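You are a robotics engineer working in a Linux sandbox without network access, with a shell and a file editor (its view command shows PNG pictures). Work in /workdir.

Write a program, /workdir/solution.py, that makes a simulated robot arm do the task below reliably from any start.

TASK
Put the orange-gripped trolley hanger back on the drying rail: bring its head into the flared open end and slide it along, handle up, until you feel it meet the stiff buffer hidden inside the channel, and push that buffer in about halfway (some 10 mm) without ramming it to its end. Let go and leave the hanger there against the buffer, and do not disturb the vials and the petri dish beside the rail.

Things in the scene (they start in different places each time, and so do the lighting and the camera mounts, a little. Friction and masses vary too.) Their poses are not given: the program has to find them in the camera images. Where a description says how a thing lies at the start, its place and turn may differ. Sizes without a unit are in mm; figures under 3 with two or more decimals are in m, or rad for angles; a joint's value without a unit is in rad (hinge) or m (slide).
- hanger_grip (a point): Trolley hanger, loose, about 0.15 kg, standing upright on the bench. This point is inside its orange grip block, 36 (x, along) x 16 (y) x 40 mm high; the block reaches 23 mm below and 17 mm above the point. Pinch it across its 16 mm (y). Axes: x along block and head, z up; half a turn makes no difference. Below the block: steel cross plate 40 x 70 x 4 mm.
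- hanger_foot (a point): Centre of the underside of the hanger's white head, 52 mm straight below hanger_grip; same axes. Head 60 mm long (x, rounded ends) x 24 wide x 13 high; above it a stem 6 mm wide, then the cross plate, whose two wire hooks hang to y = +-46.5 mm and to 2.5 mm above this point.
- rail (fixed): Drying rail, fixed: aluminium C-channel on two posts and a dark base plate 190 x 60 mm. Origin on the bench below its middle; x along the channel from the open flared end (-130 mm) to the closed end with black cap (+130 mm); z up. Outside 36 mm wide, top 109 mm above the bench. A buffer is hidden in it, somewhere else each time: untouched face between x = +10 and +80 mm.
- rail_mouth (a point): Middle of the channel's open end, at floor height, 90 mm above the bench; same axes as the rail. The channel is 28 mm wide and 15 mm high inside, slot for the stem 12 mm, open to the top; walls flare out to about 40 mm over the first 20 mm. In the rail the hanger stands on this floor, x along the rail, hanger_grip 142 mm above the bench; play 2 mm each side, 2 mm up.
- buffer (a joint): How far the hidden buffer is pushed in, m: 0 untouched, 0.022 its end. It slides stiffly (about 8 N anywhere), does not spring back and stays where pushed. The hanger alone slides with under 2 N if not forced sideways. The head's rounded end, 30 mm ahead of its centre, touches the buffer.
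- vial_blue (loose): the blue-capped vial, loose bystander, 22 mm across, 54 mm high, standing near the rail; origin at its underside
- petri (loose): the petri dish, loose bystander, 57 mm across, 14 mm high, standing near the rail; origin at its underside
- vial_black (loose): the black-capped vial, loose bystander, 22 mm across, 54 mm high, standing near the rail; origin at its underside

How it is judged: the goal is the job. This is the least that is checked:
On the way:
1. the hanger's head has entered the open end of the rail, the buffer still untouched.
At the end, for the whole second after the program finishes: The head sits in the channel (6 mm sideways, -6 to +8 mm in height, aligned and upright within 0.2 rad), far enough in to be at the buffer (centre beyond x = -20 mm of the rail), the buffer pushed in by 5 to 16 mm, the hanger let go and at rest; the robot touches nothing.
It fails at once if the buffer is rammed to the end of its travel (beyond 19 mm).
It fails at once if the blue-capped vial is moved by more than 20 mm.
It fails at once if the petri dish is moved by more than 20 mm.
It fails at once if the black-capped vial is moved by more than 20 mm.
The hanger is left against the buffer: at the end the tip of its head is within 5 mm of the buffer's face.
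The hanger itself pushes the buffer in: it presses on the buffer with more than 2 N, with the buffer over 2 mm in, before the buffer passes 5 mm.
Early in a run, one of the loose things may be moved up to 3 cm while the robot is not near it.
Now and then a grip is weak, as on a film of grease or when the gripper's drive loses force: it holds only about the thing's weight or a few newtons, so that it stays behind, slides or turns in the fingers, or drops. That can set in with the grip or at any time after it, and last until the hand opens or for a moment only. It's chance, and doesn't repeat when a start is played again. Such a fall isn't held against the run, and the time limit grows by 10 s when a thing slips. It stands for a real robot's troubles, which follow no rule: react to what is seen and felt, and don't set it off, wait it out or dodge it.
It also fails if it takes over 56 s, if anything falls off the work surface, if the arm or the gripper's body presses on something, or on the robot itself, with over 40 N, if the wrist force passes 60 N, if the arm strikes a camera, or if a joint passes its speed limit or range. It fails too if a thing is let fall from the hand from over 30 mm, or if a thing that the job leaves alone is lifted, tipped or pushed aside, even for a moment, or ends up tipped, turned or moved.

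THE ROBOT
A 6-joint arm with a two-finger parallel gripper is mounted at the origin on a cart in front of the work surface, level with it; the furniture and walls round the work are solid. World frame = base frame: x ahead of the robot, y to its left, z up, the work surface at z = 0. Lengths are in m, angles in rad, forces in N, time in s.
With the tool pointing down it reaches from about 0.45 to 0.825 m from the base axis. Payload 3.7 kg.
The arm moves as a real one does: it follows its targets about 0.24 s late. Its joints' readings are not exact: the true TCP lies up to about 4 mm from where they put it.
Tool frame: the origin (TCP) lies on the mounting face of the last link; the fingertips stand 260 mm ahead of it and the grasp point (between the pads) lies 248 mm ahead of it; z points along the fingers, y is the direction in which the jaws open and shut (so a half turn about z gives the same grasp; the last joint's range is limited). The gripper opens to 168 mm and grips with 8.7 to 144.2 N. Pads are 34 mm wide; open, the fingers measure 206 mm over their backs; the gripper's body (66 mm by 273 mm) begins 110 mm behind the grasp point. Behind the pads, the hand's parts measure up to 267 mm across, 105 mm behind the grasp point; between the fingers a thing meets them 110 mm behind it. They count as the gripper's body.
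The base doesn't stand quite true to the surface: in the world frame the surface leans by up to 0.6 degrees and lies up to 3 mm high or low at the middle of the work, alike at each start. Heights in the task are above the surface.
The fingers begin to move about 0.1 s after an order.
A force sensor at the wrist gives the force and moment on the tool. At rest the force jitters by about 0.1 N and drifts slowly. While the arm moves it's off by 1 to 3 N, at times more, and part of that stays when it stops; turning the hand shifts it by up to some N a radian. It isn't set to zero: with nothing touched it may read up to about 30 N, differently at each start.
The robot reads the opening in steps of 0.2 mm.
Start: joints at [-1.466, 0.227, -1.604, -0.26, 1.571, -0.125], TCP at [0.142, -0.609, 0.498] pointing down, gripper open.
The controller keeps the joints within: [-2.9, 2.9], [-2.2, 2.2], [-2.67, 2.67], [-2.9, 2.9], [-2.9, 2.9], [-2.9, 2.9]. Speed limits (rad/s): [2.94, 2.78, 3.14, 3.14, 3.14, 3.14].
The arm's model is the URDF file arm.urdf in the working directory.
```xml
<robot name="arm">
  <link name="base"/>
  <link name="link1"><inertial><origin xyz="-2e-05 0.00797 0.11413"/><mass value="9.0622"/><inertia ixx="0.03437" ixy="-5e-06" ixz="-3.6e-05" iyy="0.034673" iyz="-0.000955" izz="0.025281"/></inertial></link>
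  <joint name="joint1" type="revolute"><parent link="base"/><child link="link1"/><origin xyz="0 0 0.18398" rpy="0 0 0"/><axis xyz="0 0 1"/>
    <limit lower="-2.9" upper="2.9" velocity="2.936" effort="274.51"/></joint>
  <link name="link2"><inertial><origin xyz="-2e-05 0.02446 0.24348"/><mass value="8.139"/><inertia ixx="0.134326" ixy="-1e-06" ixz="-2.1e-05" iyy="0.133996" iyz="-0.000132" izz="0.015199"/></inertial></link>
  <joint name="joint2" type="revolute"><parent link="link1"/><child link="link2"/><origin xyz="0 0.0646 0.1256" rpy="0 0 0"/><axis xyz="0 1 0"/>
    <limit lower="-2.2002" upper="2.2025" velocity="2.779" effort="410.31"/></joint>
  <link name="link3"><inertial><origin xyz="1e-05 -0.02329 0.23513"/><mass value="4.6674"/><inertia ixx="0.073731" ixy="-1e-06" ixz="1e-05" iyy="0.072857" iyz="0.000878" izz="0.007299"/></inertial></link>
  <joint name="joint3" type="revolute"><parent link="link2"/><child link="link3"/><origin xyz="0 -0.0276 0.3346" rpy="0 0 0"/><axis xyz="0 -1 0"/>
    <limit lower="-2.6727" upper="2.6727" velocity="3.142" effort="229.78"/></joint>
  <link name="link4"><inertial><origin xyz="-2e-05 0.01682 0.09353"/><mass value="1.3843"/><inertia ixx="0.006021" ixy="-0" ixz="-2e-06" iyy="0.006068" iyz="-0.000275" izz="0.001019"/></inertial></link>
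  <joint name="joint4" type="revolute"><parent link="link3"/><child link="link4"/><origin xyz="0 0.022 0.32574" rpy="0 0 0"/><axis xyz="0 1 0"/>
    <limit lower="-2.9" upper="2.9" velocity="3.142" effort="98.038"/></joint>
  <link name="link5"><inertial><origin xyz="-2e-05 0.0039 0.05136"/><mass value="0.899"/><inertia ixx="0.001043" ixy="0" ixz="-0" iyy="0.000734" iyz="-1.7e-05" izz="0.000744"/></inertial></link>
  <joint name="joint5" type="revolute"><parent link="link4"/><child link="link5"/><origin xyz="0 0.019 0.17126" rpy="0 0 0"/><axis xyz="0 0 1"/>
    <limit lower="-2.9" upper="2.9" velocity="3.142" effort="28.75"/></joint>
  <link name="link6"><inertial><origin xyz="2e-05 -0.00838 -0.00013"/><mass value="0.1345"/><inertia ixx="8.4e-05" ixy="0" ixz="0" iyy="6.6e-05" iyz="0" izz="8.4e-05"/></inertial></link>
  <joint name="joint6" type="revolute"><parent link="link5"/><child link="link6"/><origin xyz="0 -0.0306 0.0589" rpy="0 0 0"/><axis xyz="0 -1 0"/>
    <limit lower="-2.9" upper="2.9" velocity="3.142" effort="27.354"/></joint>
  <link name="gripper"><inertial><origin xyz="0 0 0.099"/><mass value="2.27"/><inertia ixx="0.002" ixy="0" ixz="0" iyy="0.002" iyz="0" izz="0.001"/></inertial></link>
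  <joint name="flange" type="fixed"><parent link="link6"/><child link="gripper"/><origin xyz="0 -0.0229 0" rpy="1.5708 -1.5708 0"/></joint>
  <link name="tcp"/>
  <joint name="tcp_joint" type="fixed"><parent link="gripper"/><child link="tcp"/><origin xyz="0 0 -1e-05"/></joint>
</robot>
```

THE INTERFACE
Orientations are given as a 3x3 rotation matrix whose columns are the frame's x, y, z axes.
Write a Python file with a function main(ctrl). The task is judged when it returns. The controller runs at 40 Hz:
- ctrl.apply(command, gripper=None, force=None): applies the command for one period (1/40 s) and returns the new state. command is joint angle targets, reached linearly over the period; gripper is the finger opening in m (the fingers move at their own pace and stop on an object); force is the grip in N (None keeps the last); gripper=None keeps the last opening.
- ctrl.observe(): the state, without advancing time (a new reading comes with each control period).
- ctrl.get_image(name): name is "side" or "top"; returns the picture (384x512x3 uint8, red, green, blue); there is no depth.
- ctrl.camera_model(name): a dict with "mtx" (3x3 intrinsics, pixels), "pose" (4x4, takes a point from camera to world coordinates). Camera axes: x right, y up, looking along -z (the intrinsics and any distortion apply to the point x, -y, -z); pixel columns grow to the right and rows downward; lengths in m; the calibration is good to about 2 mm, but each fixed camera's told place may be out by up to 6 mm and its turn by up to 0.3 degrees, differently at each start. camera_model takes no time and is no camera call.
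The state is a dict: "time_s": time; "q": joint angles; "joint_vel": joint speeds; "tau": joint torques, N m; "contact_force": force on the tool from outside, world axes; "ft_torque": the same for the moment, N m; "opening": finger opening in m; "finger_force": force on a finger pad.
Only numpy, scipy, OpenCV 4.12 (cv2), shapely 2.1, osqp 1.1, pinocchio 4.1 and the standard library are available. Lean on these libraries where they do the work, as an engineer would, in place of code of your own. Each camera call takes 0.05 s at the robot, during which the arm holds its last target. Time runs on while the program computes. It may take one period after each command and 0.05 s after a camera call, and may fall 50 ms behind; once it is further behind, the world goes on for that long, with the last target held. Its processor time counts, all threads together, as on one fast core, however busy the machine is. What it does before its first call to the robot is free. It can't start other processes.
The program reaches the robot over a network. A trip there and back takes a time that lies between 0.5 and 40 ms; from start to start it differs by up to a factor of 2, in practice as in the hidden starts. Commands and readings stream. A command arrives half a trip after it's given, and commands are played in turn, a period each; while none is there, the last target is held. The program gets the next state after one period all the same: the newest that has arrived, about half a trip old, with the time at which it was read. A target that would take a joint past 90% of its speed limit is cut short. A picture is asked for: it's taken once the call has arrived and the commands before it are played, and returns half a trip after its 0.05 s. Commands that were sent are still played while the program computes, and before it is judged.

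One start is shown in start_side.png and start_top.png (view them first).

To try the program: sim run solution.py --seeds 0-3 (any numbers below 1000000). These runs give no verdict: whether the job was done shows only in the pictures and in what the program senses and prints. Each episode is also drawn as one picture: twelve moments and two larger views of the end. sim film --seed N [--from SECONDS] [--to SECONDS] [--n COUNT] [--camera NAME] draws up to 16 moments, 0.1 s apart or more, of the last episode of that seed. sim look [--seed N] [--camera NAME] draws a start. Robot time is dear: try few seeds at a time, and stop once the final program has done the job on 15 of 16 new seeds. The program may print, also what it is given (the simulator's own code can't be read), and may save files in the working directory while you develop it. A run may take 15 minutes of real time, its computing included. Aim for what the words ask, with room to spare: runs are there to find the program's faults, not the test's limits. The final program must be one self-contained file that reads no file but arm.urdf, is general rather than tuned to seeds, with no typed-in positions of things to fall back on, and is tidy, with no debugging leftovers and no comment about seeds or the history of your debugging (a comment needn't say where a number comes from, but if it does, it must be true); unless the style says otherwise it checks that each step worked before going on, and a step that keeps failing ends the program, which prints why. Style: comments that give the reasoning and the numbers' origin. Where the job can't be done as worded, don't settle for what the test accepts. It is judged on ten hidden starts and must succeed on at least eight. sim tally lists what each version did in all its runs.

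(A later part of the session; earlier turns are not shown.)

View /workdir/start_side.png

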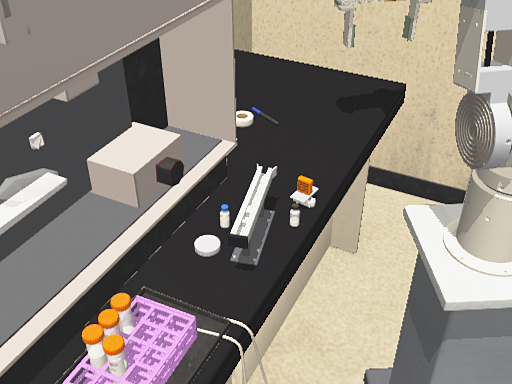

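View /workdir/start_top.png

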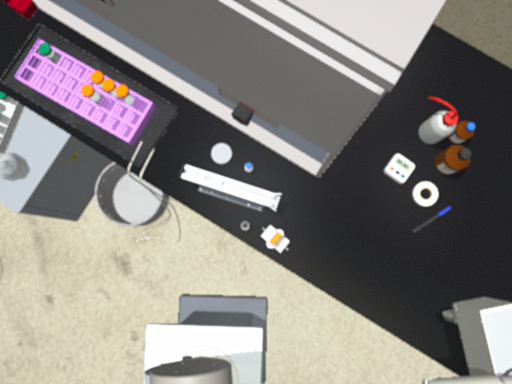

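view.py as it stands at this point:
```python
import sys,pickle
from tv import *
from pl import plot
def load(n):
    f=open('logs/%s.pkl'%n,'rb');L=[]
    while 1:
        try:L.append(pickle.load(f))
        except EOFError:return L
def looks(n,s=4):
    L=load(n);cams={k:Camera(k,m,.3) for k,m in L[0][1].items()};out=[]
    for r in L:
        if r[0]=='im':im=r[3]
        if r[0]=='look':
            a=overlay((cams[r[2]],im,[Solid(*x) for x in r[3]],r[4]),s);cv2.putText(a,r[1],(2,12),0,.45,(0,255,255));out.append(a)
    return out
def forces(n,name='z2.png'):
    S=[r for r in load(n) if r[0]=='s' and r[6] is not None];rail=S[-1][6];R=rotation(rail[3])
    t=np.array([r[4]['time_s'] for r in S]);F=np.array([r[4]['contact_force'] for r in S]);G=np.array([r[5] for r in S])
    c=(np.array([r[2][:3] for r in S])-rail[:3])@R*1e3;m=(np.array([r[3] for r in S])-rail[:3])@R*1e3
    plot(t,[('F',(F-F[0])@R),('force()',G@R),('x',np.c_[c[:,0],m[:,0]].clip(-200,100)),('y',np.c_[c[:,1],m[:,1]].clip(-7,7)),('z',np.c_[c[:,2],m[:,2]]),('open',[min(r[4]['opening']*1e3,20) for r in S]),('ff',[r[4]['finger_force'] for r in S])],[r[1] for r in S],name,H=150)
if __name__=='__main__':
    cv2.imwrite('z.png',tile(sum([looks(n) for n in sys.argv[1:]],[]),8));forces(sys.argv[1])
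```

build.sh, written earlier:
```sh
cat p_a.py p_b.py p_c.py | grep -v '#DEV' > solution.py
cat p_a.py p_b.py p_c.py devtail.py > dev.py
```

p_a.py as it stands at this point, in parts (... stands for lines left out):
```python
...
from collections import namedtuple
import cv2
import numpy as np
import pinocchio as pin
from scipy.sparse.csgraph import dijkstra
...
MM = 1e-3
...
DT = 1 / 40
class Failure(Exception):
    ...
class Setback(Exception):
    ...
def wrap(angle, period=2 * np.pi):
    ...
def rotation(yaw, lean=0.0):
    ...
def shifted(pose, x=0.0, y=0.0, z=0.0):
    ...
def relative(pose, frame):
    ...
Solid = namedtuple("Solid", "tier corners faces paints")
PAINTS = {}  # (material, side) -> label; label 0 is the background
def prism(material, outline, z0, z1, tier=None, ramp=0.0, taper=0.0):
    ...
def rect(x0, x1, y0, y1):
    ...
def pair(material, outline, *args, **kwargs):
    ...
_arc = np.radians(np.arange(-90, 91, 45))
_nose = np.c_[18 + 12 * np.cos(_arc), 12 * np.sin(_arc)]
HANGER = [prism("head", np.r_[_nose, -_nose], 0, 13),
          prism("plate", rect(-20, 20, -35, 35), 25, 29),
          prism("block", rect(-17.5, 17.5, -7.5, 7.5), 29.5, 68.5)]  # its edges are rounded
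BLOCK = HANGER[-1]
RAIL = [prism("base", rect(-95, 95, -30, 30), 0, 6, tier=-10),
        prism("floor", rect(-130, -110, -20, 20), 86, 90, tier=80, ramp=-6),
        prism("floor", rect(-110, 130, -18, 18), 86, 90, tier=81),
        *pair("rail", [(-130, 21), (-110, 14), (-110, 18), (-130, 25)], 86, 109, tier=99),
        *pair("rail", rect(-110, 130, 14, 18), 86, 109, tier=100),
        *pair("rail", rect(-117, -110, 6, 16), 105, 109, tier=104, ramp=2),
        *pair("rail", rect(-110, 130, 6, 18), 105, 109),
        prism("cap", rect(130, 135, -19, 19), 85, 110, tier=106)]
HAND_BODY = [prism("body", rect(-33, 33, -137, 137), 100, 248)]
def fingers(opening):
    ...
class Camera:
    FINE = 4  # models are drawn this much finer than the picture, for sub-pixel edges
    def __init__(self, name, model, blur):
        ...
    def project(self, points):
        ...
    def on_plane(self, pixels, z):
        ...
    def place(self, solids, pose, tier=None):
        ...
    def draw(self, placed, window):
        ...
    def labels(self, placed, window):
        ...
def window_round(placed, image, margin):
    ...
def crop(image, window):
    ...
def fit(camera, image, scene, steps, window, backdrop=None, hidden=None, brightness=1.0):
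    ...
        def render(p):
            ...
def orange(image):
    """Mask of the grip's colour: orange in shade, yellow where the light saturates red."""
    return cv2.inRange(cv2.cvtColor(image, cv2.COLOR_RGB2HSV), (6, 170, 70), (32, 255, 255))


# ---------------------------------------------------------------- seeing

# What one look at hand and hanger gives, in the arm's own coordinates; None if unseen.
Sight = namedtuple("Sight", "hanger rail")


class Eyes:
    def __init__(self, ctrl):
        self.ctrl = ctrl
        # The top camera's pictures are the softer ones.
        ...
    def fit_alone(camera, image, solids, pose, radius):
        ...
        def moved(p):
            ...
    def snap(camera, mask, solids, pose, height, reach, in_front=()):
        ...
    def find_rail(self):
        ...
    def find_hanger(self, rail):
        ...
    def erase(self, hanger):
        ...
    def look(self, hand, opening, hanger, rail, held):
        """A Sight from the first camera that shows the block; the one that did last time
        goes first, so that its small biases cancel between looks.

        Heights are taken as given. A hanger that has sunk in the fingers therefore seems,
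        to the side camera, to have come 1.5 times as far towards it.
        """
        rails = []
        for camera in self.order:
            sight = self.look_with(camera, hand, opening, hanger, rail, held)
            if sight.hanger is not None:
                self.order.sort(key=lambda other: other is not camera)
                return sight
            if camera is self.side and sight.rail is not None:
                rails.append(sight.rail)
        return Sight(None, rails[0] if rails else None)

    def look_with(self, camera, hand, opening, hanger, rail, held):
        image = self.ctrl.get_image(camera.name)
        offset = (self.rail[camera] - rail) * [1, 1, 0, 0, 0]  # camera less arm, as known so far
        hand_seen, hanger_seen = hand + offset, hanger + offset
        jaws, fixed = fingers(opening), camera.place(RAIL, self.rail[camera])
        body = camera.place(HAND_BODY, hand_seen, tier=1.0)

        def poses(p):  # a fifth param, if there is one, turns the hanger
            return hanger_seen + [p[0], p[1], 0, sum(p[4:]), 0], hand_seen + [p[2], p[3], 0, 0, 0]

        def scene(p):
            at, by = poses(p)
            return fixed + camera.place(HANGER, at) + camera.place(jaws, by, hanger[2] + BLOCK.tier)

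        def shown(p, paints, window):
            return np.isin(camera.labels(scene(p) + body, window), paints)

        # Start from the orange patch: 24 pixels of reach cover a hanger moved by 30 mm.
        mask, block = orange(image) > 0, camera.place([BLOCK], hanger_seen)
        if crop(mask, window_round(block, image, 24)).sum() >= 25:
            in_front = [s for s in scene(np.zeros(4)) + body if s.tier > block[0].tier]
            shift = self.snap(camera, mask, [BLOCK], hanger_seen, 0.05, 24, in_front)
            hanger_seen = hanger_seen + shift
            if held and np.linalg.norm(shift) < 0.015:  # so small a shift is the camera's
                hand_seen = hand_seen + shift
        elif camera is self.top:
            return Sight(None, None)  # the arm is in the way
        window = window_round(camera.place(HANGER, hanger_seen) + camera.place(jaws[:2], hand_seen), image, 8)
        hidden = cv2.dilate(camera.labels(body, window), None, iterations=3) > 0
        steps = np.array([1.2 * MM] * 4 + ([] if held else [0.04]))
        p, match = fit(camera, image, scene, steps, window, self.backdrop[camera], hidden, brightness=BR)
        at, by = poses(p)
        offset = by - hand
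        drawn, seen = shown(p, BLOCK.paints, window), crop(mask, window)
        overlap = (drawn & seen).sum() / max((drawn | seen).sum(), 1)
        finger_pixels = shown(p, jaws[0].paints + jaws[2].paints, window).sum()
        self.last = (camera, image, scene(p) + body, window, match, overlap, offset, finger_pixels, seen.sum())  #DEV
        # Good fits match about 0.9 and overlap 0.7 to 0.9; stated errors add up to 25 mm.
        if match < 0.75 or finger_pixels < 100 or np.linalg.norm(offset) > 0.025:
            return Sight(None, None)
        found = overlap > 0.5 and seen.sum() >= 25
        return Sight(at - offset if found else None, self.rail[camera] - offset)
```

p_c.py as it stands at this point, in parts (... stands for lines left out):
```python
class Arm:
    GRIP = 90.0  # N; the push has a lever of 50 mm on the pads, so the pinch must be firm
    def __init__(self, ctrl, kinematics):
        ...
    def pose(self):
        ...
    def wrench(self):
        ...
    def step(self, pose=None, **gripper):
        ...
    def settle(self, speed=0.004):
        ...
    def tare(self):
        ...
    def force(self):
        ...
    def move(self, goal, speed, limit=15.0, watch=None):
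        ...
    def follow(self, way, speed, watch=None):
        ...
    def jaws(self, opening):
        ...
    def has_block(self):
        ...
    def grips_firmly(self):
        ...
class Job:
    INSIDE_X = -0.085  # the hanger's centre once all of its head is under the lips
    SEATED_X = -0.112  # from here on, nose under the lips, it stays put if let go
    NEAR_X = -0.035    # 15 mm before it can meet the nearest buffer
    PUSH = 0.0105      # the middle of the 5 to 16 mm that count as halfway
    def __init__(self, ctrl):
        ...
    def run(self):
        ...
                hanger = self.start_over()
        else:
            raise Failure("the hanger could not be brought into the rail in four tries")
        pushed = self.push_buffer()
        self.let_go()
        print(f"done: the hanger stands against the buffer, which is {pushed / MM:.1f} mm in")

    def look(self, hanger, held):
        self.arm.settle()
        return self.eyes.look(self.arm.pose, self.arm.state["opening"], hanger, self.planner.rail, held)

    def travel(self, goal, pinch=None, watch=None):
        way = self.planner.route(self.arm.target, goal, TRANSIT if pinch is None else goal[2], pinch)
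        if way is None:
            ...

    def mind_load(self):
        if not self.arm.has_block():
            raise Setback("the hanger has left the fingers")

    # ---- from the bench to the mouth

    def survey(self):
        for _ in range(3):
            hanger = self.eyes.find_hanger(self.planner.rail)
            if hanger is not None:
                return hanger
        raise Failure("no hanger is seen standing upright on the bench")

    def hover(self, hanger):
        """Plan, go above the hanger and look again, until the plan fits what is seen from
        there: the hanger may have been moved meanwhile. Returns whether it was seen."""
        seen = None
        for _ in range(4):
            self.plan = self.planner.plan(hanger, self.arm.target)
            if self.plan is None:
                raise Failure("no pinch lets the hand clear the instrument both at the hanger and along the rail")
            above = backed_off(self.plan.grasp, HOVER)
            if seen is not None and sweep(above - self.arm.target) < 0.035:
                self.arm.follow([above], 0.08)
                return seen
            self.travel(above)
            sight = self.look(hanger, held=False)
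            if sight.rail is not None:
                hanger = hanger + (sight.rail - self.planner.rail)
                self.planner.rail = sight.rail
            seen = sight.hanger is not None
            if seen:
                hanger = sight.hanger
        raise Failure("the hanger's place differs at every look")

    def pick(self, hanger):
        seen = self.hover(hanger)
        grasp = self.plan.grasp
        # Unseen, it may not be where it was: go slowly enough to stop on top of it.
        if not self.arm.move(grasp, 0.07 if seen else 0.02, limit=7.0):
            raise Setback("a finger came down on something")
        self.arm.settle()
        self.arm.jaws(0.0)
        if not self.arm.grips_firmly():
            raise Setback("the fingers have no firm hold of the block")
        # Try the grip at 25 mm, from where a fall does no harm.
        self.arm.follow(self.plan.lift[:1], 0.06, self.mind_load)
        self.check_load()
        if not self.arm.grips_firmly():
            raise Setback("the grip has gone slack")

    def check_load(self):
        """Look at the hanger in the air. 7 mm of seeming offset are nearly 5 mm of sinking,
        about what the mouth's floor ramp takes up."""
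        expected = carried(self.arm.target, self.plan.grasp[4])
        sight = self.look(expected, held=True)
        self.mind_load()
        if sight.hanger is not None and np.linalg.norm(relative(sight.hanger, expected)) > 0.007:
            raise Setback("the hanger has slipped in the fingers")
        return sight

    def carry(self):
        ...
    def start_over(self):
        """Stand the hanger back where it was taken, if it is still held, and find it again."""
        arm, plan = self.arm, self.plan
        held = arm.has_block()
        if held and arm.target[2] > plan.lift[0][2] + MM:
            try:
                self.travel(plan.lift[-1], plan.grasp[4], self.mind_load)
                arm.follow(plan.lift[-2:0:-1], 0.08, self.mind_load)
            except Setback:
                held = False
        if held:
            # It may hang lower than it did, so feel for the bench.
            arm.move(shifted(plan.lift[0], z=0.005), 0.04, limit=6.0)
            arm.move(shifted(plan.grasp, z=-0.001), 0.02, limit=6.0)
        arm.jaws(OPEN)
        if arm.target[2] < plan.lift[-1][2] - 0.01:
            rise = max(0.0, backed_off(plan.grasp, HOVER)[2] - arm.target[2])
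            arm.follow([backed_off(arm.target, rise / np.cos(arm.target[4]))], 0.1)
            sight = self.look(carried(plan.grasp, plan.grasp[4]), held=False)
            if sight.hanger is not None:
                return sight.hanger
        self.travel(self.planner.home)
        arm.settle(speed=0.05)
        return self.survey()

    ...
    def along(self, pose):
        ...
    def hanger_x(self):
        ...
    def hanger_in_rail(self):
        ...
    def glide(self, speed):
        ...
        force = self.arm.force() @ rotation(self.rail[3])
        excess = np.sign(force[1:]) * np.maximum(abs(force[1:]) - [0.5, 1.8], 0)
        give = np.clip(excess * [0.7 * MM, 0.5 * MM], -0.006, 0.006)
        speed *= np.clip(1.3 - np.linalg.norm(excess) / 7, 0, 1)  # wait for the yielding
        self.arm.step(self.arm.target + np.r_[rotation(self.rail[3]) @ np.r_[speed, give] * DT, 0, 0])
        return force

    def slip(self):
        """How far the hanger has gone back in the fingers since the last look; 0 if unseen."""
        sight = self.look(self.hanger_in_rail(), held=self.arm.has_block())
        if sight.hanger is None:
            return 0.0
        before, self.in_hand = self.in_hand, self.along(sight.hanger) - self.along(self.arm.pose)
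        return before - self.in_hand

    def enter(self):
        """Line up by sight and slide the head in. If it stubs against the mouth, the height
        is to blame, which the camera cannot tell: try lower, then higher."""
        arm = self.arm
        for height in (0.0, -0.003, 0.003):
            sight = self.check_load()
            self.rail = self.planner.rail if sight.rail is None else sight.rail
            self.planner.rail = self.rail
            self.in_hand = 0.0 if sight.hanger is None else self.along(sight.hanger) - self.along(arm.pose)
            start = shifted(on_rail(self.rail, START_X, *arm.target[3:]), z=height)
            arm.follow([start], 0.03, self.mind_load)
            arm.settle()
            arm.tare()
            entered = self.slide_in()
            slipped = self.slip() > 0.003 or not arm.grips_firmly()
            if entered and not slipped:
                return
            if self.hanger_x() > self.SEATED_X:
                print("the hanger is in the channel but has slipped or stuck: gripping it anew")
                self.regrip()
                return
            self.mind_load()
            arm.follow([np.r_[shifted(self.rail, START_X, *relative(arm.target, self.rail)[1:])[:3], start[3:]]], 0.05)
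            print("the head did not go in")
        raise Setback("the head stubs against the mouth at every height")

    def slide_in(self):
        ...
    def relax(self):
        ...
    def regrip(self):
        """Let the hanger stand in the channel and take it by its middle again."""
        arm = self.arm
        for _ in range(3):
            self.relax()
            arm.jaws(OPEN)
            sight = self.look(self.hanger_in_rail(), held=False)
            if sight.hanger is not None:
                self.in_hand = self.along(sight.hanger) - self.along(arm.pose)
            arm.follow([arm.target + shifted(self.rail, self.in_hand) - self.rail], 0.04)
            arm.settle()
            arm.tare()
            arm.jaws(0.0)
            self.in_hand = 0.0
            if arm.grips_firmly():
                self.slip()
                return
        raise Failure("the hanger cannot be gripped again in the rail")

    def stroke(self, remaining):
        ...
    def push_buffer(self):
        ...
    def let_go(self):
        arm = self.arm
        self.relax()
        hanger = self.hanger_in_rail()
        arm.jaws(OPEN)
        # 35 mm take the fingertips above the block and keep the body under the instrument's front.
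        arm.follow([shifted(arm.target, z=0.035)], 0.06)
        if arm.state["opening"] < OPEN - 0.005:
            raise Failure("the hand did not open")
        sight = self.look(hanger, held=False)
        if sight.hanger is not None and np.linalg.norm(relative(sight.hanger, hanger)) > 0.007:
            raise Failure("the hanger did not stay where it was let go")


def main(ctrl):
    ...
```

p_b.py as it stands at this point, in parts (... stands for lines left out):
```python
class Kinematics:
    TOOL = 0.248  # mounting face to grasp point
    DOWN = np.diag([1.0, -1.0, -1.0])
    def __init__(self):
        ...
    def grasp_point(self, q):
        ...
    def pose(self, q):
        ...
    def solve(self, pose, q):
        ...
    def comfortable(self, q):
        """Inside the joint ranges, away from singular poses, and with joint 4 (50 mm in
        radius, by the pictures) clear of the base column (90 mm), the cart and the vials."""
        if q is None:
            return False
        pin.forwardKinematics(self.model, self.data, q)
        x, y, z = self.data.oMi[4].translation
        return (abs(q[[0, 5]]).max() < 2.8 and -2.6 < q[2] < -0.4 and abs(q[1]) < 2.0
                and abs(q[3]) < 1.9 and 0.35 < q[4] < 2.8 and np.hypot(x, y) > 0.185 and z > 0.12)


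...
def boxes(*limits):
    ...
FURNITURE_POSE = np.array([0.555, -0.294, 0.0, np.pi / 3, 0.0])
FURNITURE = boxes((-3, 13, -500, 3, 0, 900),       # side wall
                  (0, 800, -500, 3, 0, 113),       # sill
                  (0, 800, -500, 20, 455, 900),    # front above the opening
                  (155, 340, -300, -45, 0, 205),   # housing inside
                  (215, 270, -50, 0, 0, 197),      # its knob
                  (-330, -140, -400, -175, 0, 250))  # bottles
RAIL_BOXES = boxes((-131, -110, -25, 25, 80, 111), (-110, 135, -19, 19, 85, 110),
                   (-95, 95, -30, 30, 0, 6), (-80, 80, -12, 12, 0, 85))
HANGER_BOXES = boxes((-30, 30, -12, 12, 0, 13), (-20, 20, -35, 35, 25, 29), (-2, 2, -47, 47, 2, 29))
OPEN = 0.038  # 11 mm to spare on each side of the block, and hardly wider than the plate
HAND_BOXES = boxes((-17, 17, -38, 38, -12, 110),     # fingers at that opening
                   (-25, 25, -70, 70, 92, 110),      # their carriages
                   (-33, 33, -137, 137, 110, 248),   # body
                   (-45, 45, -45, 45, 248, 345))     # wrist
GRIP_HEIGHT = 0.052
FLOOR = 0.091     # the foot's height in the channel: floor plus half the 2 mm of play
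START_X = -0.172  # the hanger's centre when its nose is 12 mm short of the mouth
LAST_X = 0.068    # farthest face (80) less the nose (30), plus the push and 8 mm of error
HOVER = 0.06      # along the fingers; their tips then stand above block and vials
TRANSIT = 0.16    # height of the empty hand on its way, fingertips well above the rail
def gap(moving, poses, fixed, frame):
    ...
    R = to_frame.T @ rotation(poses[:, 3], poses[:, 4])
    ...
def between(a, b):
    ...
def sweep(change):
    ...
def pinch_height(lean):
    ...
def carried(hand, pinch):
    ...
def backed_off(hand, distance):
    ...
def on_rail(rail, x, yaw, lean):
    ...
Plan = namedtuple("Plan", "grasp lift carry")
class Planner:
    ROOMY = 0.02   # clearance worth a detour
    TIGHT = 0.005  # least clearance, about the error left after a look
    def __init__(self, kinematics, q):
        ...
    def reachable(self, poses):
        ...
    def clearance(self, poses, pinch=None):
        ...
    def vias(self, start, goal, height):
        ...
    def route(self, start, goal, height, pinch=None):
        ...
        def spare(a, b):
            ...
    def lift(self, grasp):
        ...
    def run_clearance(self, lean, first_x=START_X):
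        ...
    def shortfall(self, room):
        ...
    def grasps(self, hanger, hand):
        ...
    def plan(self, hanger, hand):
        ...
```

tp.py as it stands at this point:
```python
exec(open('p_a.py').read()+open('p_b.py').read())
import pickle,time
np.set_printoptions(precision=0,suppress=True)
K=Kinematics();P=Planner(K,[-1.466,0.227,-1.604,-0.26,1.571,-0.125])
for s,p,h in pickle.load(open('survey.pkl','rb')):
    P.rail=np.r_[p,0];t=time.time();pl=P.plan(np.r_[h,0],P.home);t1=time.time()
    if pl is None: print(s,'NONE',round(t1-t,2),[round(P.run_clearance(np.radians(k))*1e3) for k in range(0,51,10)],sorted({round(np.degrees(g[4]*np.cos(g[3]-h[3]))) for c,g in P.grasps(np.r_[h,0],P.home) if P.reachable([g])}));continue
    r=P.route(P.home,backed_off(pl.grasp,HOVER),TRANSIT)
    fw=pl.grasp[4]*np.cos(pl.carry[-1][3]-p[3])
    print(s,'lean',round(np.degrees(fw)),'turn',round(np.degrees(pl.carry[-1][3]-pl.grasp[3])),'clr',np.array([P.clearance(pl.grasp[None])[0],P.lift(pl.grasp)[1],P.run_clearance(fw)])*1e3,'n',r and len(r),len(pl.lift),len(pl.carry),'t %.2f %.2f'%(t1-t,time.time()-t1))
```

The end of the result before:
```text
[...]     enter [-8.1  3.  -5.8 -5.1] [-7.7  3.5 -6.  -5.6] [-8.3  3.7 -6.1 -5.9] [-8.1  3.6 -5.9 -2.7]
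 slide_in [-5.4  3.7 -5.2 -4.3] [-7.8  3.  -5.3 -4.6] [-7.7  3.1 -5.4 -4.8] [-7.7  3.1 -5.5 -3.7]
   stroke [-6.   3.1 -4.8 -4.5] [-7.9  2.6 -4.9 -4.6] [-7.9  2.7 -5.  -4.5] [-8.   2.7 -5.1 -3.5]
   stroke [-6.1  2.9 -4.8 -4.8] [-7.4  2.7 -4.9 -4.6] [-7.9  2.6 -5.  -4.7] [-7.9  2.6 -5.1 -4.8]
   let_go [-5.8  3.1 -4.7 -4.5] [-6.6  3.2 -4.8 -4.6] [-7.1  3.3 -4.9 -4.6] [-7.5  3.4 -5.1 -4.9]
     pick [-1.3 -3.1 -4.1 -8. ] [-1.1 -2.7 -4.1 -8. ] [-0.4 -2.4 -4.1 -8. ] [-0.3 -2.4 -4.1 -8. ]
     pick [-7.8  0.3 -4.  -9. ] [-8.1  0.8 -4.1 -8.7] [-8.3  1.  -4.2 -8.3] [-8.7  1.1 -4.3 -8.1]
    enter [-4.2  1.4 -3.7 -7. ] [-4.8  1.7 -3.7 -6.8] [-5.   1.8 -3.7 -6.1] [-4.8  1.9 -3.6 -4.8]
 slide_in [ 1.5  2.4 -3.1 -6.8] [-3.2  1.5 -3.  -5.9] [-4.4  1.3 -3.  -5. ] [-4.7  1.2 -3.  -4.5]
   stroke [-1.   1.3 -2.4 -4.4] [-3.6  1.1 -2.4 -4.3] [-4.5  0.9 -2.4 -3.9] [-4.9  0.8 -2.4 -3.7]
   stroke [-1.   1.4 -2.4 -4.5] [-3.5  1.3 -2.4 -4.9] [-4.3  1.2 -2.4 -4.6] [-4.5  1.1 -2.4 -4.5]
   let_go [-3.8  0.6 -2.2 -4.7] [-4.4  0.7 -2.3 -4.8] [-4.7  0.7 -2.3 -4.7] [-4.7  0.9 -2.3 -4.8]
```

```bash
cd /workdir; python - <<'E'
s=open('p_a.py').read()
s=s.replace("BR=0.3\n","").replace("brightness=BR","brightness=0.2")
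open('p_a.py','w').write(s)
s=open('p_c.py').read()
a=s.index("    def slip(self)");b=s.index("    def enter(")
s=s[:a]+'''    def slip(self):
        """How far the hanger has gone back in the fingers since the last look; 0 if unseen.
        Measured against the rail in the same picture, looks repeat to within 1 mm."""
        self.arm.settle()
        sight = self.look(self.hanger_in_rail(), held=self.arm.has_block())
        if sight.hanger is None:
            return 0.0
        before = self.in_hand
        self.in_hand = relative(sight.hanger, sight.rail)[0] - self.along(self.arm.pose)
        return before - self.in_hand

'''+s[b:]
s=s.replace('''    def look(self, hanger, held):
        self.arm.settle()
''','''    def look(self, hanger, held):
''')
s=s.replace('''            sight = self.look(self.hanger_in_rail(), held=False)
            if sight.hanger is not None:
                self.in_hand = self.along(sight.hanger) - self.along(arm.pose)
''','''            self.slip()
''')
s=s.replace('''        expected = carried(self.arm.target, self.plan.grasp[4])
''','''        self.arm.settle()
        expected = carried(self.arm.pose, self.plan.grasp[4])
''')
s=s.replace('''            sight = self.look(carried(plan.grasp''','''            arm.settle()
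            sight = self.look(carried(plan.grasp''')
s=s.replace('''        sight = self.look(hanger, held=False)
        if sight.hanger is not None and np.l''','''        arm.settle()
        sight = self.look(hanger, held=False)
        if sight.hanger is not None and np.l''')
a=s.index("    def hover(");b=s.index("    def pick(")
s=s[:a]+'''    def hover(self, hanger):
        """Plan, go above the hanger and look again, until the plan fits what is seen from
        there: the hanger may have been moved meanwhile. Returns whether it was seen."""
        looked = seen = surveyed = False
        for _ in range(5):
            self.plan = self.planner.plan(hanger, self.arm.target)
            if self.plan is None:
                raise Failure("no pinch lets the hand clear the instrument both at the hanger and along the rail")
            above = backed_off(self.plan.grasp, HOVER)
            if looked and sweep(above - self.arm.target) < 0.035:
                self.arm.follow([above], 0.08)
                return seen
            self.travel(above)
            self.arm.settle()
            sight = self.look(hanger, held=False)
            if sight.rail is not None:
                hanger = hanger + (sight.rail - self.planner.rail)
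                self.planner.rail = sight.rail
            seen = sight.hanger is not None
            looked = seen or surveyed
            if seen:
                hanger = sight.hanger
            elif not surveyed:  # hidden by rail and arm: uncover it for the top camera once more
                hanger, surveyed = self.survey(), True
        raise Failure("the hanger's place differs at every look")

'''+s[b:]
s=s.replace('''    def survey(self):
''','''    def survey(self):
        """Find the hanger from above, with the arm out of the way."""
        if sweep(self.arm.target - self.planner.home) > 0.01:
            self.travel(self.planner.home)
''').replace('''        self.travel(self.planner.home)
        arm.settle(speed=0.05)
        return self.survey()''','''        return self.survey()''')
open('p_c.py','w').write(s)
E
sh build.sh; sim run dev.py --seeds 17,35,45,60 | cut -c1-190
```

```text
seed 17: ran (5.12 s, 0.66 s of it while the program computed)
  peaks (forces smoothed over 0.04 s; joint_speed as a share of its limit): {'wrist_N': 1.21, 'joint_speed': 0.41}
  printed:
    LOG /workdir/logs/66588.pkl
      0.8 plan ('lean -25 turn -77', 2, 1)
      3.6 look_with ('side', '0.96 0.90 off [ -5.7 -11.9] fpx 216 opx 201', ('d', array([-5.7, -6.4]), -5))
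      3.7 plan None
    giving up: no pinch lets the hand clear the instrument both at the hanger and along the rail
seed 35: ran (29.01 s, 0.97 s of it while the program computed)
  peaks (forces smoothed over 0.04 s; joint_speed as a share of its limit): {'wrist_N': 8.74, 'joint_speed': 0.5}
  printed:
    LOG /workdir/logs/54732.pkl
      0.9 plan ('lean -35 turn -127', 2, 2)
      4.3 look_with ('side', '0.96 0.91 off [-3.7  8.3] fpx 1115 opx 218', ('d', array([-17.8,  17.9]), -2))
      4.4 plan ('lean -40 turn -125', 3, 2)
      5.3 look_with ('side', '0.96 0.89 off [-3.7  7.8] fpx 1093 opx 216', ('d', array([-0.2, -0.5]), 0))
      5.5 plan ('lean -40 turn -125', 3, 2)
      8.5 look_with ('side', '0.95 0.81 off [-4.2  8.6] fpx 907 opx 77', ('d', array([-0.5, -2.3]), 0))
      8.5 pick 
     14.8 carry 
     14.9 look_with ('side', '0.82 0.85 off [-5.4  5.5] fpx 146 opx 91', ('d', array([6.5, 0.6]), 0))
     20.2 slide_in (True, array([-83.4,   0.1,  -0.1]))
     20.7 look_with ('side', '0.80 0.84 off [-5.4  6. ] fpx 139 opx 92', ('d', array([0.9, 1. ]), 0))
     20.7 enter 
     24.4 stroke (array([74.8,  3. ,  2.9]), 'x', np.float64(-10.9), array([ 0. , -0.9]), 'F', array([-8.7, -0.2, -1.5]))
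     24.6 look_with ('side', '0.77 0.86 off [-6.   8.6] fpx 126 opx 85', ('d', array([2.2, 2.5]), 0))
     25.8 stroke (array([7.4, 7.4, 7.4]), 'x', np.float64(-2.9), array([ 0. , -0.9]), 'F', array([-8.8,  0.3, -1.4]))
     25.9 look_with ('side', '0.77 0.85 off [-5.5  7. ] fpx 115 opx 84', ('d', array([1.4, 1.8]), 0))
     27.6 look_with ('side', '0.78 0.76 off [-4.9  5.2] fpx 155 opx 172', ('d', array([-2. , -1.2]), -2))
     27.6 let_go 
    done: the hanger stands against the buffer, which is 10.4 mm in
seed 45: ran (31.39 s, 1.13 s of it while the program computed)
  peaks (forces smoothed over 0.04 s; joint_speed as a share of its limit): {'wrist_N': 10.04, 'joint_speed': 0.51}
  printed:
    LOG /workdir/logs/95792.pkl
      1.0 plan ('lean -45 turn -143', 2, 2)
      4.5 look_with ('side', '0.98 0.93 off [4.4 7.6] fpx 1067 opx 79', ('d', array([ 4.1, -0.5]), 0))
      4.8 plan ('lean -50 turn -143', 2, 4)
      8.0 look_with ('side', '0.97 0.81 off [4.3 7.6] fpx 902 opx 72', ('d', array([-1.6, -0.9]), 0))
      8.0 pick 
     14.8 carry 
     15.4 look_with ('side', '0.92 0.65 off [ 0.6 -1.6] fpx 0 opx 46', None)
     15.6 look_with ('top', '0.96 0.87 off [ 2.3 -8.6] fpx 602 opx 75', ('d', array([-0.1,  0.2]), 0))
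     20.7 slide_in (True, array([-90.1,   0.8,  -0.1]))
     21.2 look_with ('top', '0.96 0.87 off [ 3.1 -7.4] fpx 576 opx 73', ('d', array([ 2. , -0.2]), 0))
     21.2 enter 
     26.6 stroke (array([104.2,   3.2,   3. ]), 'x', np.float64(18.3), array([ 1.1, -0.8]), 'F', array([-8.8,  0.5, -1.4]))
     26.8 look_with ('top', '0.96 0.84 off [ 3.2 -8.3] fpx 608 opx 76', ('d', array([ 1.4, -0.1]), 0))
     28.1 stroke (array([7.3, 7.3, 7.3]), 'x', np.float64(24.8), array([ 1.1, -0.9]), 'F', array([-9., -0., -2.]))
     28.2 look_with ('top', '0.96 0.82 off [ 3.2 -8. ] fpx 610 opx 75', ('d', array([0.8, 0.1]), 0))
     29.9 look_with ('top', '0.94 0.62 off [ 3.  -9.2] fpx 670 opx 74', ('d', array([ 0.2, -1. ]), 0))
     29.9 let_go 
    done: the hanger stands against the buffer, which is 10.5 mm in
seed 60: ran (31.26 s, 0.93 s of it while the program computed)
  peaks (forces smoothed over 0.04 s; joint_speed as a share of its limit): {'wrist_N': 9.79, 'joint_speed': 0.54}
  printed:
    LOG /workdir/logs/96604.pkl
      0.9 plan ('lean -35 turn -140', 2, 2)
      4.7 look_with ('side', '0.97 0.86 off [-4.6  8.7] fpx 1193 opx 193', ('d', array([2.2, 1.5]), -1))
      4.8 plan ('lean -35 turn -140', 2, 2)
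      7.9 look_with ('side', '0.95 0.86 off [-4.6  9.4] fpx 1008 opx 104', ('d', array([-1.1, -1.4]), 0))
      7.9 pick 
     13.6 carry 
     13.8 look_with ('side', '0.92 0.82 off [-5.9  4.9] fpx 204 opx 106', ('d', array([ 5.6, -0.1]), 0))
     19.1 slide_in (True, array([-84.,  -0.,  -0.]))
     19.5 look_with ('side', '0.94 0.85 off [-5.7  3.2] fpx 193 opx 103', ('d', array([-0.2, -0.1]), 0))
     19.5 enter 
     26.6 stroke (array([129.7,   2.7,   2.7]), 'x', np.float64(43.4), array([-0.1, -0.9]), 'F', array([-8.6,  0.3, -1.7]))
     26.7 look_with ('side', '0.95 0.75 off [-5.2  0.5] fpx 110 opx 98', ('d', array([-3. , -0.6]), 0))
     28.0 stroke (array([7.8, 7.8, 7.8]), 'x', np.float64(50.2), array([-0.1, -1. ]), 'F', array([-8.8,  0. , -1.9]))
     28.1 look_with ('side', '0.95 0.73 off [-5.7  2.4] fpx 114 opx 97', ('d', array([-2.7,  0.6]), 0))
     29.8 look_with ('side', '0.93 0.79 off [-5.3  3.6] fpx 177 opx 201', ('d', array([-2.7, -0.7]), 0))
     29.8 let_go 
    done: the hanger stands against the buffer, which is 10.5 mm in
seed 17 drawn, picture: /workdir/pics/film_22_17.png
seed 35 drawn, picture: /workdir/pics/film_22_35.png
seed 45 drawn, picture: /workdir/pics/film_22_45.png
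seed 60 drawn, picture: /workdir/pics/film_22_60.png
4 run
```

View /workdir/pics/film_22_45.png

```bash
cd /workdir; python view.py 95792 54732 66588 96604
```

View /workdir/z.png

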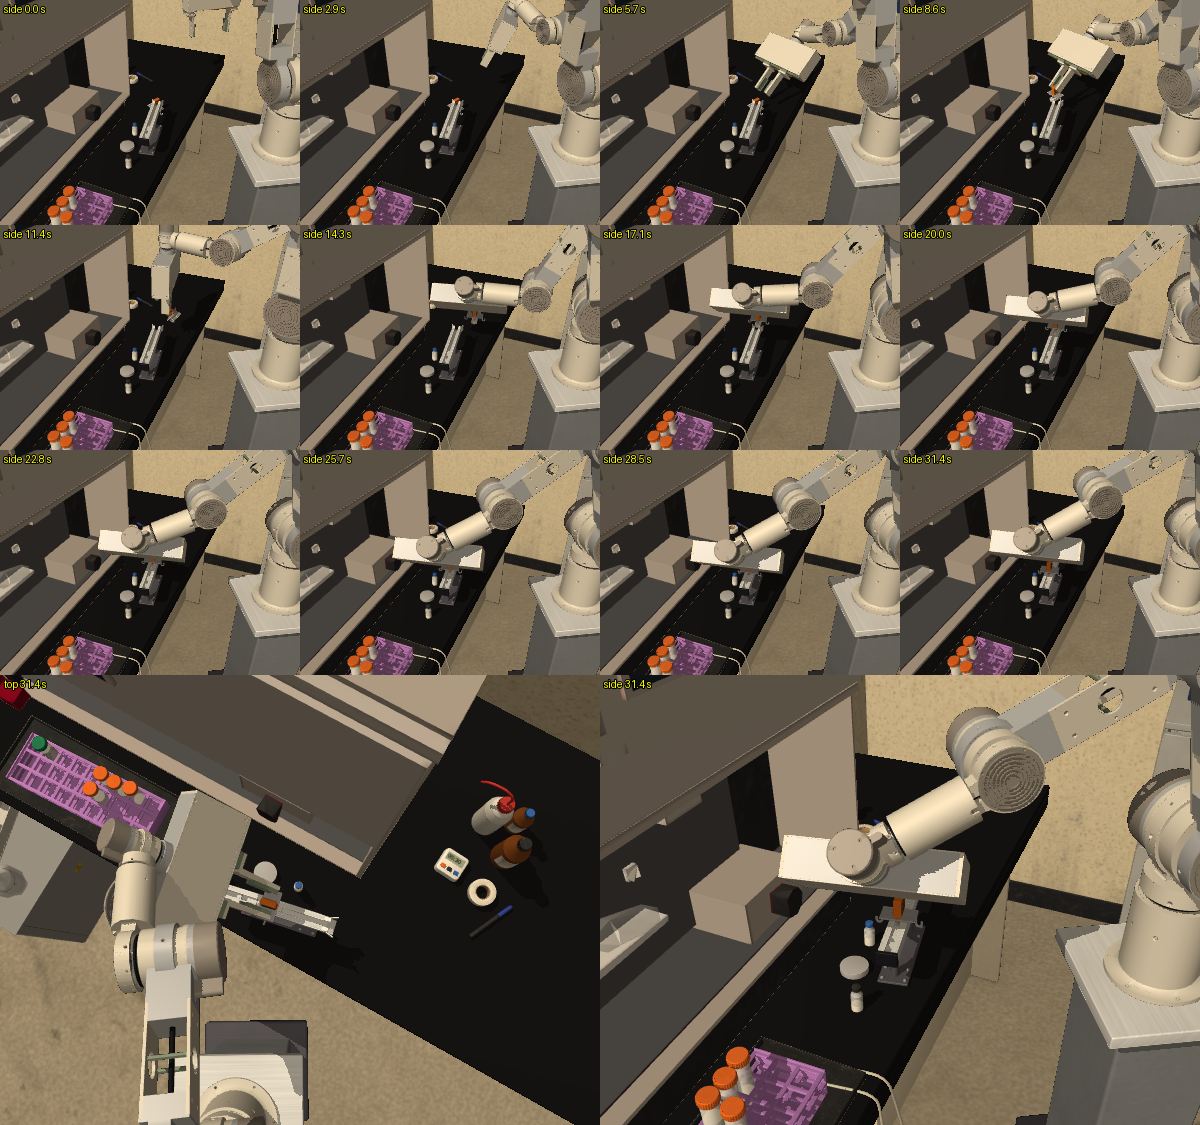

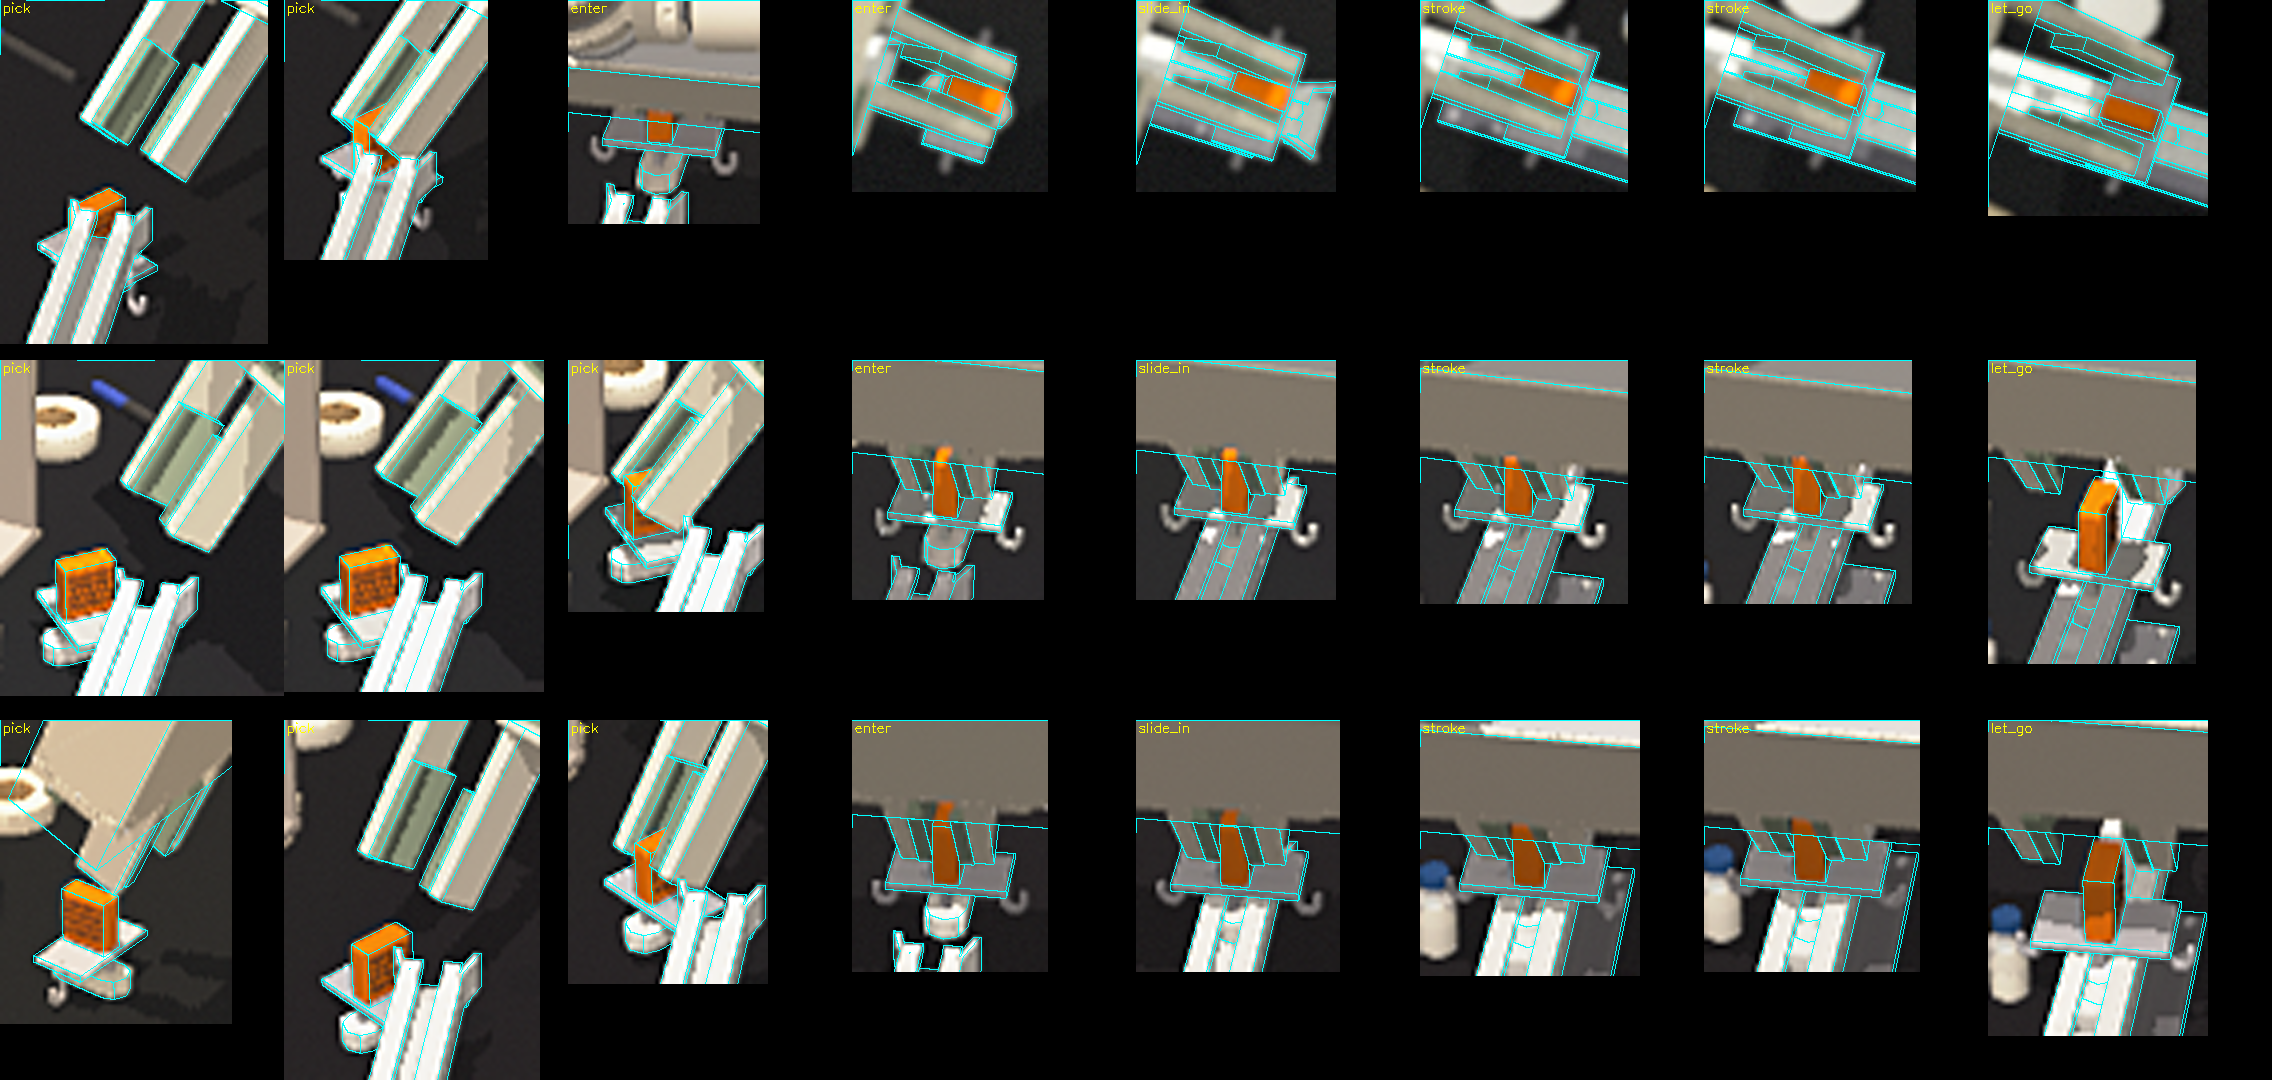

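```bash
cd /workdir; python - <<'E'
s=open('p_a.py').read()
a=s.index("        rails = []");b=s.index("    def look_with")
s=s[:a]+'''        sights = {}
        for camera in self.order:
            sight = sights[camera] = self.look_with(camera, hand, opening, hanger, rail, held)
            if sight.hanger is not None and sight.fingers_seen:
                break
        best = max(sights, key=lambda c: (sights[c].hanger is not None, sights[c].fingers_seen))
        self.order.sort(key=lambda camera: camera is not best)
        return sights[best]

'''+s[b:]
s=s.replace('''# What one look at hand and hanger gives, in the arm's own coordinates; None if unseen.
Sight = namedtuple("Sight", "hanger rail")''','''# What one look gives: the poses of hanger (None if unseen) and rail, in the arm's own
# coordinates. Unless the fingers were seen, these keep the error they had before.
Sight = namedtuple("Sight", "hanger rail fingers_seen")''')
s=s.replace("return Sight(None, None)  # the arm","return Sight(None, rail, False)  # the arm")
a=s.index("        offset = by - hand");
s=s[:a]+'''        drawn, seen = shown(p, BLOCK.paints, window), crop(mask, window)
        overlap = (drawn & seen).sum() / max((drawn | seen).sum(), 1)
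        # Good fits match 0.9 and overlap 0.7 to 0.9. In full view the fingers cover 600
        # pixels or more, and the stated errors of camera and arm add up to 25 mm.
        found = match > 0.7 and overlap > 0.5 and seen.sum() >= 25
        fingers_seen = (match > 0.8 and np.linalg.norm(by - hand) < 0.025
                        and shown(p, jaws[0].paints + jaws[2].paints, window).sum() > 350)
        if fingers_seen:
            offset = by - hand
        self.last = (camera, image, scene(p) + body, window, match, overlap, offset, shown(p, jaws[0].paints + jaws[2].paints, window).sum(), seen.sum())  #DEV
        return Sight(at - offset if found else None, self.rail[camera] - offset, fingers_seen)
'''
s=s.replace("A Sight from the first camera that shows the block; the one","A Sight from the first camera that shows block and fingers; the one")
open('p_a.py','w').write(s)
s=open('p_c.py').read()
s=s.replace('''            if sight.rail is not None:
                hanger = hanger + (sight.rail - self.planner.rail)
                self.planner.rail = sight.rail
''','''            hanger, self.planner.rail = hanger + (sight.rail - self.planner.rail), sight.rail
''').replace('''            self.rail = self.planner.rail if sight.rail is None else sight.rail
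            self.planner.rail = self.rail
''','''            self.rail = self.planner.rail = sight.rail
''')
open('p_c.py','w').write(s)
s=open('p_b.py').read()
s=s.replace("abs(q[3]) < 1.9","abs(q[3]) < 2.4")
open('p_b.py','w').write(s)
E
cat > mc.py <<'E'
exec(open('p_a.py').read()+open('p_b.py').read())
import pickle,time
from multiprocessing import Pool
np.set_printoptions(precision=0,suppress=True)
K=Kinematics();P=Planner(K,[-1.466,0.227,-1.604,-0.26,1.571,-0.125]);S=pickle.load(open('survey.pkl','rb'))
def f(p): return np.r_[relative(p,FURNITURE_POSE)[:2]*1e3,np.degrees(wrap(p[3]-np.pi/3,np.pi))]
def one(i):
    g=np.random.default_rng(i);s,p,h=S[i%80];P.rail=np.r_[p,0]+np.r_[g.normal(size=2)*.006,0,0,0]
    while 1:
        H=np.r_[h,0]+np.r_[g.normal(size=2)*.012,0,g.uniform(-1.6,1.6),0]
        if min(gap(HANGER_BOXES,H[None],FURNITURE,FURNITURE_POSE)[0],gap(HANGER_BOXES,H[None],RAIL_BOXES,P.rail)[0])>.003:break
    t=time.time();pl=P.plan(H,P.home);r=pl and P.route(P.home,backed_off(pl.grasp,HOVER),TRANSIT);t=time.time()-t
    if r: return 'ok',t
    run=max(P.run_clearance(np.radians(k)) for k in range(-55,56,5));G=[g for c,g in P.grasps(H,P.home) if P.reachable([g])]
    why='approach' if pl else 'run' if run<P.TIGHT else 'nograsp' if not G else 'combo'
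    print(s,why,f(shifted(P.rail,-.13)),f(H),round(t,1),sorted({round(np.degrees(g[4]*np.cos(g[3]-H[3]))) for g in G}),[k for k in range(-55,56,5) if P.run_clearance(np.radians(k))>P.TIGHT][:4],flush=True);return why,t
if __name__=='__main__':
    R=Pool(4).map(one,range(640));import collections;print(collections.Counter(r[0] for r in R),max(r[1] for r in R))
E
OMP_NUM_THREADS=1 python mc.py
```

```text
11 run [  8. 137.  -3.] [-64. 170. -36.] 0.0 [-20, -15, -10, -5, 0, 5, 10, 15, 20] []
11 run [ 11. 140.  -3.] [-48. 143.  18.] 0.0 [-55, -50, -45, -40, -35, -30, -25, -20, -15, -10, -5, 0, 5, 10, 15, 20] []
45 combo [-20. 132.  11.] [-64.  95.  79.] 0.0 [-5, 0, 5] [50, 55]
13 nograsp [135. 135.   1.] [113. 137. -34.] 0.0 [] [-10, -5, 0, 5]
46 nograsp [ -2. 149.   8.] [-24.  95. -73.] 0.0 [] [-55, -50, -45, -40]
13 nograsp [145. 146.   1.] [120. 138.  73.] 0.0 [] [-10, -5, 0, 5]
24 combo [ 17. 144.   6.] [ 17.  73. -59.] 0.0 [5] [35, 40, 45, 50]
53 nograsp [136.  98.  13.] [-4. 45. 54.] 0.0 [] [-5, 0, 5, 10]
54 nograsp [ 37. 163.   7.] [ -6. 189. -82.] 0.0 [] [-55, -50, -45, -40]
59 run [-14. 120.   4.] [-105.  107.  -67.] 0.0 [-10, -5, 0, 5, 10, 15, 20, 25, 30] []
35 nograsp [ 6. 75. 13.] [-39.  46.  49.] 0.0 [] [40, 45]
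39 combo [ 57. 128.   2.] [ 25. 198.  46.] 0.2 [-20, -15, -10, -5, 0, 5] [20, 25, 30, 35]
11 run [  7. 133.  -3.] [-45. 155. -38.] 0.0 [-15, -10, -5, 0, 5, 10, 15, 20] []
42 combo [ -8. 137.   9.] [-147.   66.   60.] 0.0 [-35, -30, -25, -20, -15, -10, -5, 0, 5, 10, 15, 20, 25, 30, 35] [45, 50, 55]
45 combo [  2. 131.  11.] [-76. 112. -60.] 0.0 [-10, -5, 0, 5, 10, 15, 20, 25, 30] [35, 40, 45, 50]
11 run [  4. 139.  -3.] [-60. 130. -78.] 0.0 [-10, -5, 0, 5, 10, 15] []
13 nograsp [145. 153.   1.] [132. 150. -46.] 0.0 [] [-55, -50, -45, -40]
26 nograsp [ 95. 168.   9.] [-102.  -31.   80.] 0.0 [] [-55, -50, -45, -40]
28 nograsp [143. 156.  -2.] [105. 123. -71.] 0.0 [] [-55, -50, -45, -40]
46 combo [ -1. 145.   8.] [-33. 102.  72.] 0.0 [-5, 0, 5] [35, 40, 45, 50]
23 nograsp [129. 205.  -1.] [-115.  -35.   69.] 0.0 [] [-55, -50, -45, -40]
47 approach [ 87. 171.  -1.] [ 58.  86. -15.] 0.3 [-25, 40, 45, 50, 55] [-55, -50, -45, -40]
35 nograsp [19. 94. 13.] [-48.  26.  32.] 0.0 [] [30, 35, 40, 45]
59 run [-11. 125.   4.] [-56. 119. -20.] 0.0 [-55, -50, -45, -40, -35, -30, -25, -20, -15, -10, -5, 0, 5] []
11 combo [ 12. 136.  -3.] [-40. 165. -34.] 0.0 [-15, -10, -5, 0, 5, 10, 15, 20] [45]
13 nograsp [154. 165.   1.] [113. 160. -51.] 0.0 [] [-55, -50, -45, -40]
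59 combo [ -1. 117.   4.] [-107.   95.   55.] 0.0 [-40, -35, -30, 15, 20, 25, 30] [45]
39 combo [ 44. 111.   2.] [ 13. 212. -59.] 0.4 [0, 5, 10, 15, 20, 25] [25, 30, 35, 40]
22 combo [-11. 156.   8.] [-21. 113.   4.] 0.3 [-55, -50, -45, -40] [-55, -50, -45, -40]
23 nograsp [129. 193.  -1.] [-108.  -18.   67.] 0.0 [] [-55, -50, -45, -40]
71 nograsp [140. 147.   8.] [-45.  17.  46.] 0.0 [] [-15, -10, -5, 0]
73 nograsp [87. 95. 14.] [-67. -13.  46.] 0.0 [] [0, 5, 10, 15]
76 combo [ 12. 138.  10.] [-160.  142.  -72.] 0.0 [-25, -20, -15, -10, -5, 0, 5, 10, 15, 20] [30, 35, 40, 45]
78 nograsp [ 58. 135.  12.] [ 36. 189.  20.] 0.0 [] [5, 10, 15, 20]
39 combo [ 48. 113.   2.] [ 28. 166. -44.] 0.0 [-10, -5, 0, 5] [25, 30, 35, 40]
46 combo [ -4. 138.   8.] [-49.  96.  42.] 0.0 [15, 20] [40, 45, 50, 55]
45 combo [  1. 128.  11.] [-48. 102.   3.] 1.4 [5, 10, 15, 20, 25, 30, 35, 40, 45, 50, 55] [35, 40, 45, 50]
11 run [  0. 138.  -3.] [-41. 142. -25.] 0.0 [-5, 0, 5, 10, 15, 20, 25, 30, 35, 40, 45, 50, 55] []
11 run [  7. 137.  -3.] [-35. 161.  34.] 0.0 [-55, -50, -45, -40, -35, -30, -25, -20, -15, -10, -5, 0] []
22 combo [ -8. 146.   8.] [-53.  89. -56.] 0.0 [-40, -35, -30, -25, -20, -15, -10, -5, 0, 5] [35, 40, 45, 50]
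59 run [ -7. 122.   4.] [-87. 102. -10.] 0.0 [-55, -50, -45, -40, -35, -30, -25, -20, -15, -10, -5, 0, 5, 10] []
26 nograsp [101. 169.   9.] [-122.  -35.   61.] 0.0 [] [-55, -50, -45, -40]
59 run [ -5. 111.   4.] [-77.  89. -54.] 0.0 [-45, -40, -35, -30, -25, -20, -15, -10, -5, 0, 5] []
13 nograsp [150. 147.   1.] [108. 138. -74.] 0.0 [] [-10, -5, 0, 5]
39 nograsp [ 51. 128.   2.] [ 50. 193.   3.] 0.0 [] [20, 25, 30, 35]
73 nograsp [ 78. 103.  14.] [-82. -17.  44.] 0.0 [] [0, 5, 10, 15]
26 nograsp [ 97. 166.   9.] [-125.  -33.   70.] 0.0 [] [-55, -50, -45, -40]
11 run [-11. 135.  -3.] [-54. 166. -46.] 0.0 [-10, -5, 0, 5, 10, 15] []
13 combo [146. 149.   1.] [112. 129. -31.] 0.1 [-35, -30, -25] [-55, -50, -45, -40]
59 run [ -9. 116.   4.] [-97. 122. -60.] 0.0 [-10, -5, 0, 5, 10, 15, 20, 25] []
24 combo [  4. 148.   6.] [ 36.  83. -66.] 0.5 [5, 10, 15] [-55, -50, -45, -40]
45 combo [ -3. 117.  11.] [-62. 100. -64.] 0.0 [-5, 0, 5, 10, 15, 20, 25, 30] [40, 45, 50, 55]
39 combo [ 53. 118.   2.] [ 27. 185. -40.] 0.4 [-5, 0, 5, 10, 15, 20] [20, 25, 30, 35]
73 nograsp [ 71. 107.  14.] [-86.   8.  48.] 0.0 [] [0, 5, 10, 15]
39 combo [ 44. 123.   2.] [ 12. 198.  53.] 0.0 [-20, -15, -10, -5, 0] [25, 30, 35, 40]
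59 run [-13. 113.   4.] [-76.  94.  54.] 0.0 [10, 15, 20, 25] []
Counter({'ok': 584, 'nograsp': 22, 'combo': 20, 'run': 13, 'approach': 1}) 1.4225554466247559
```

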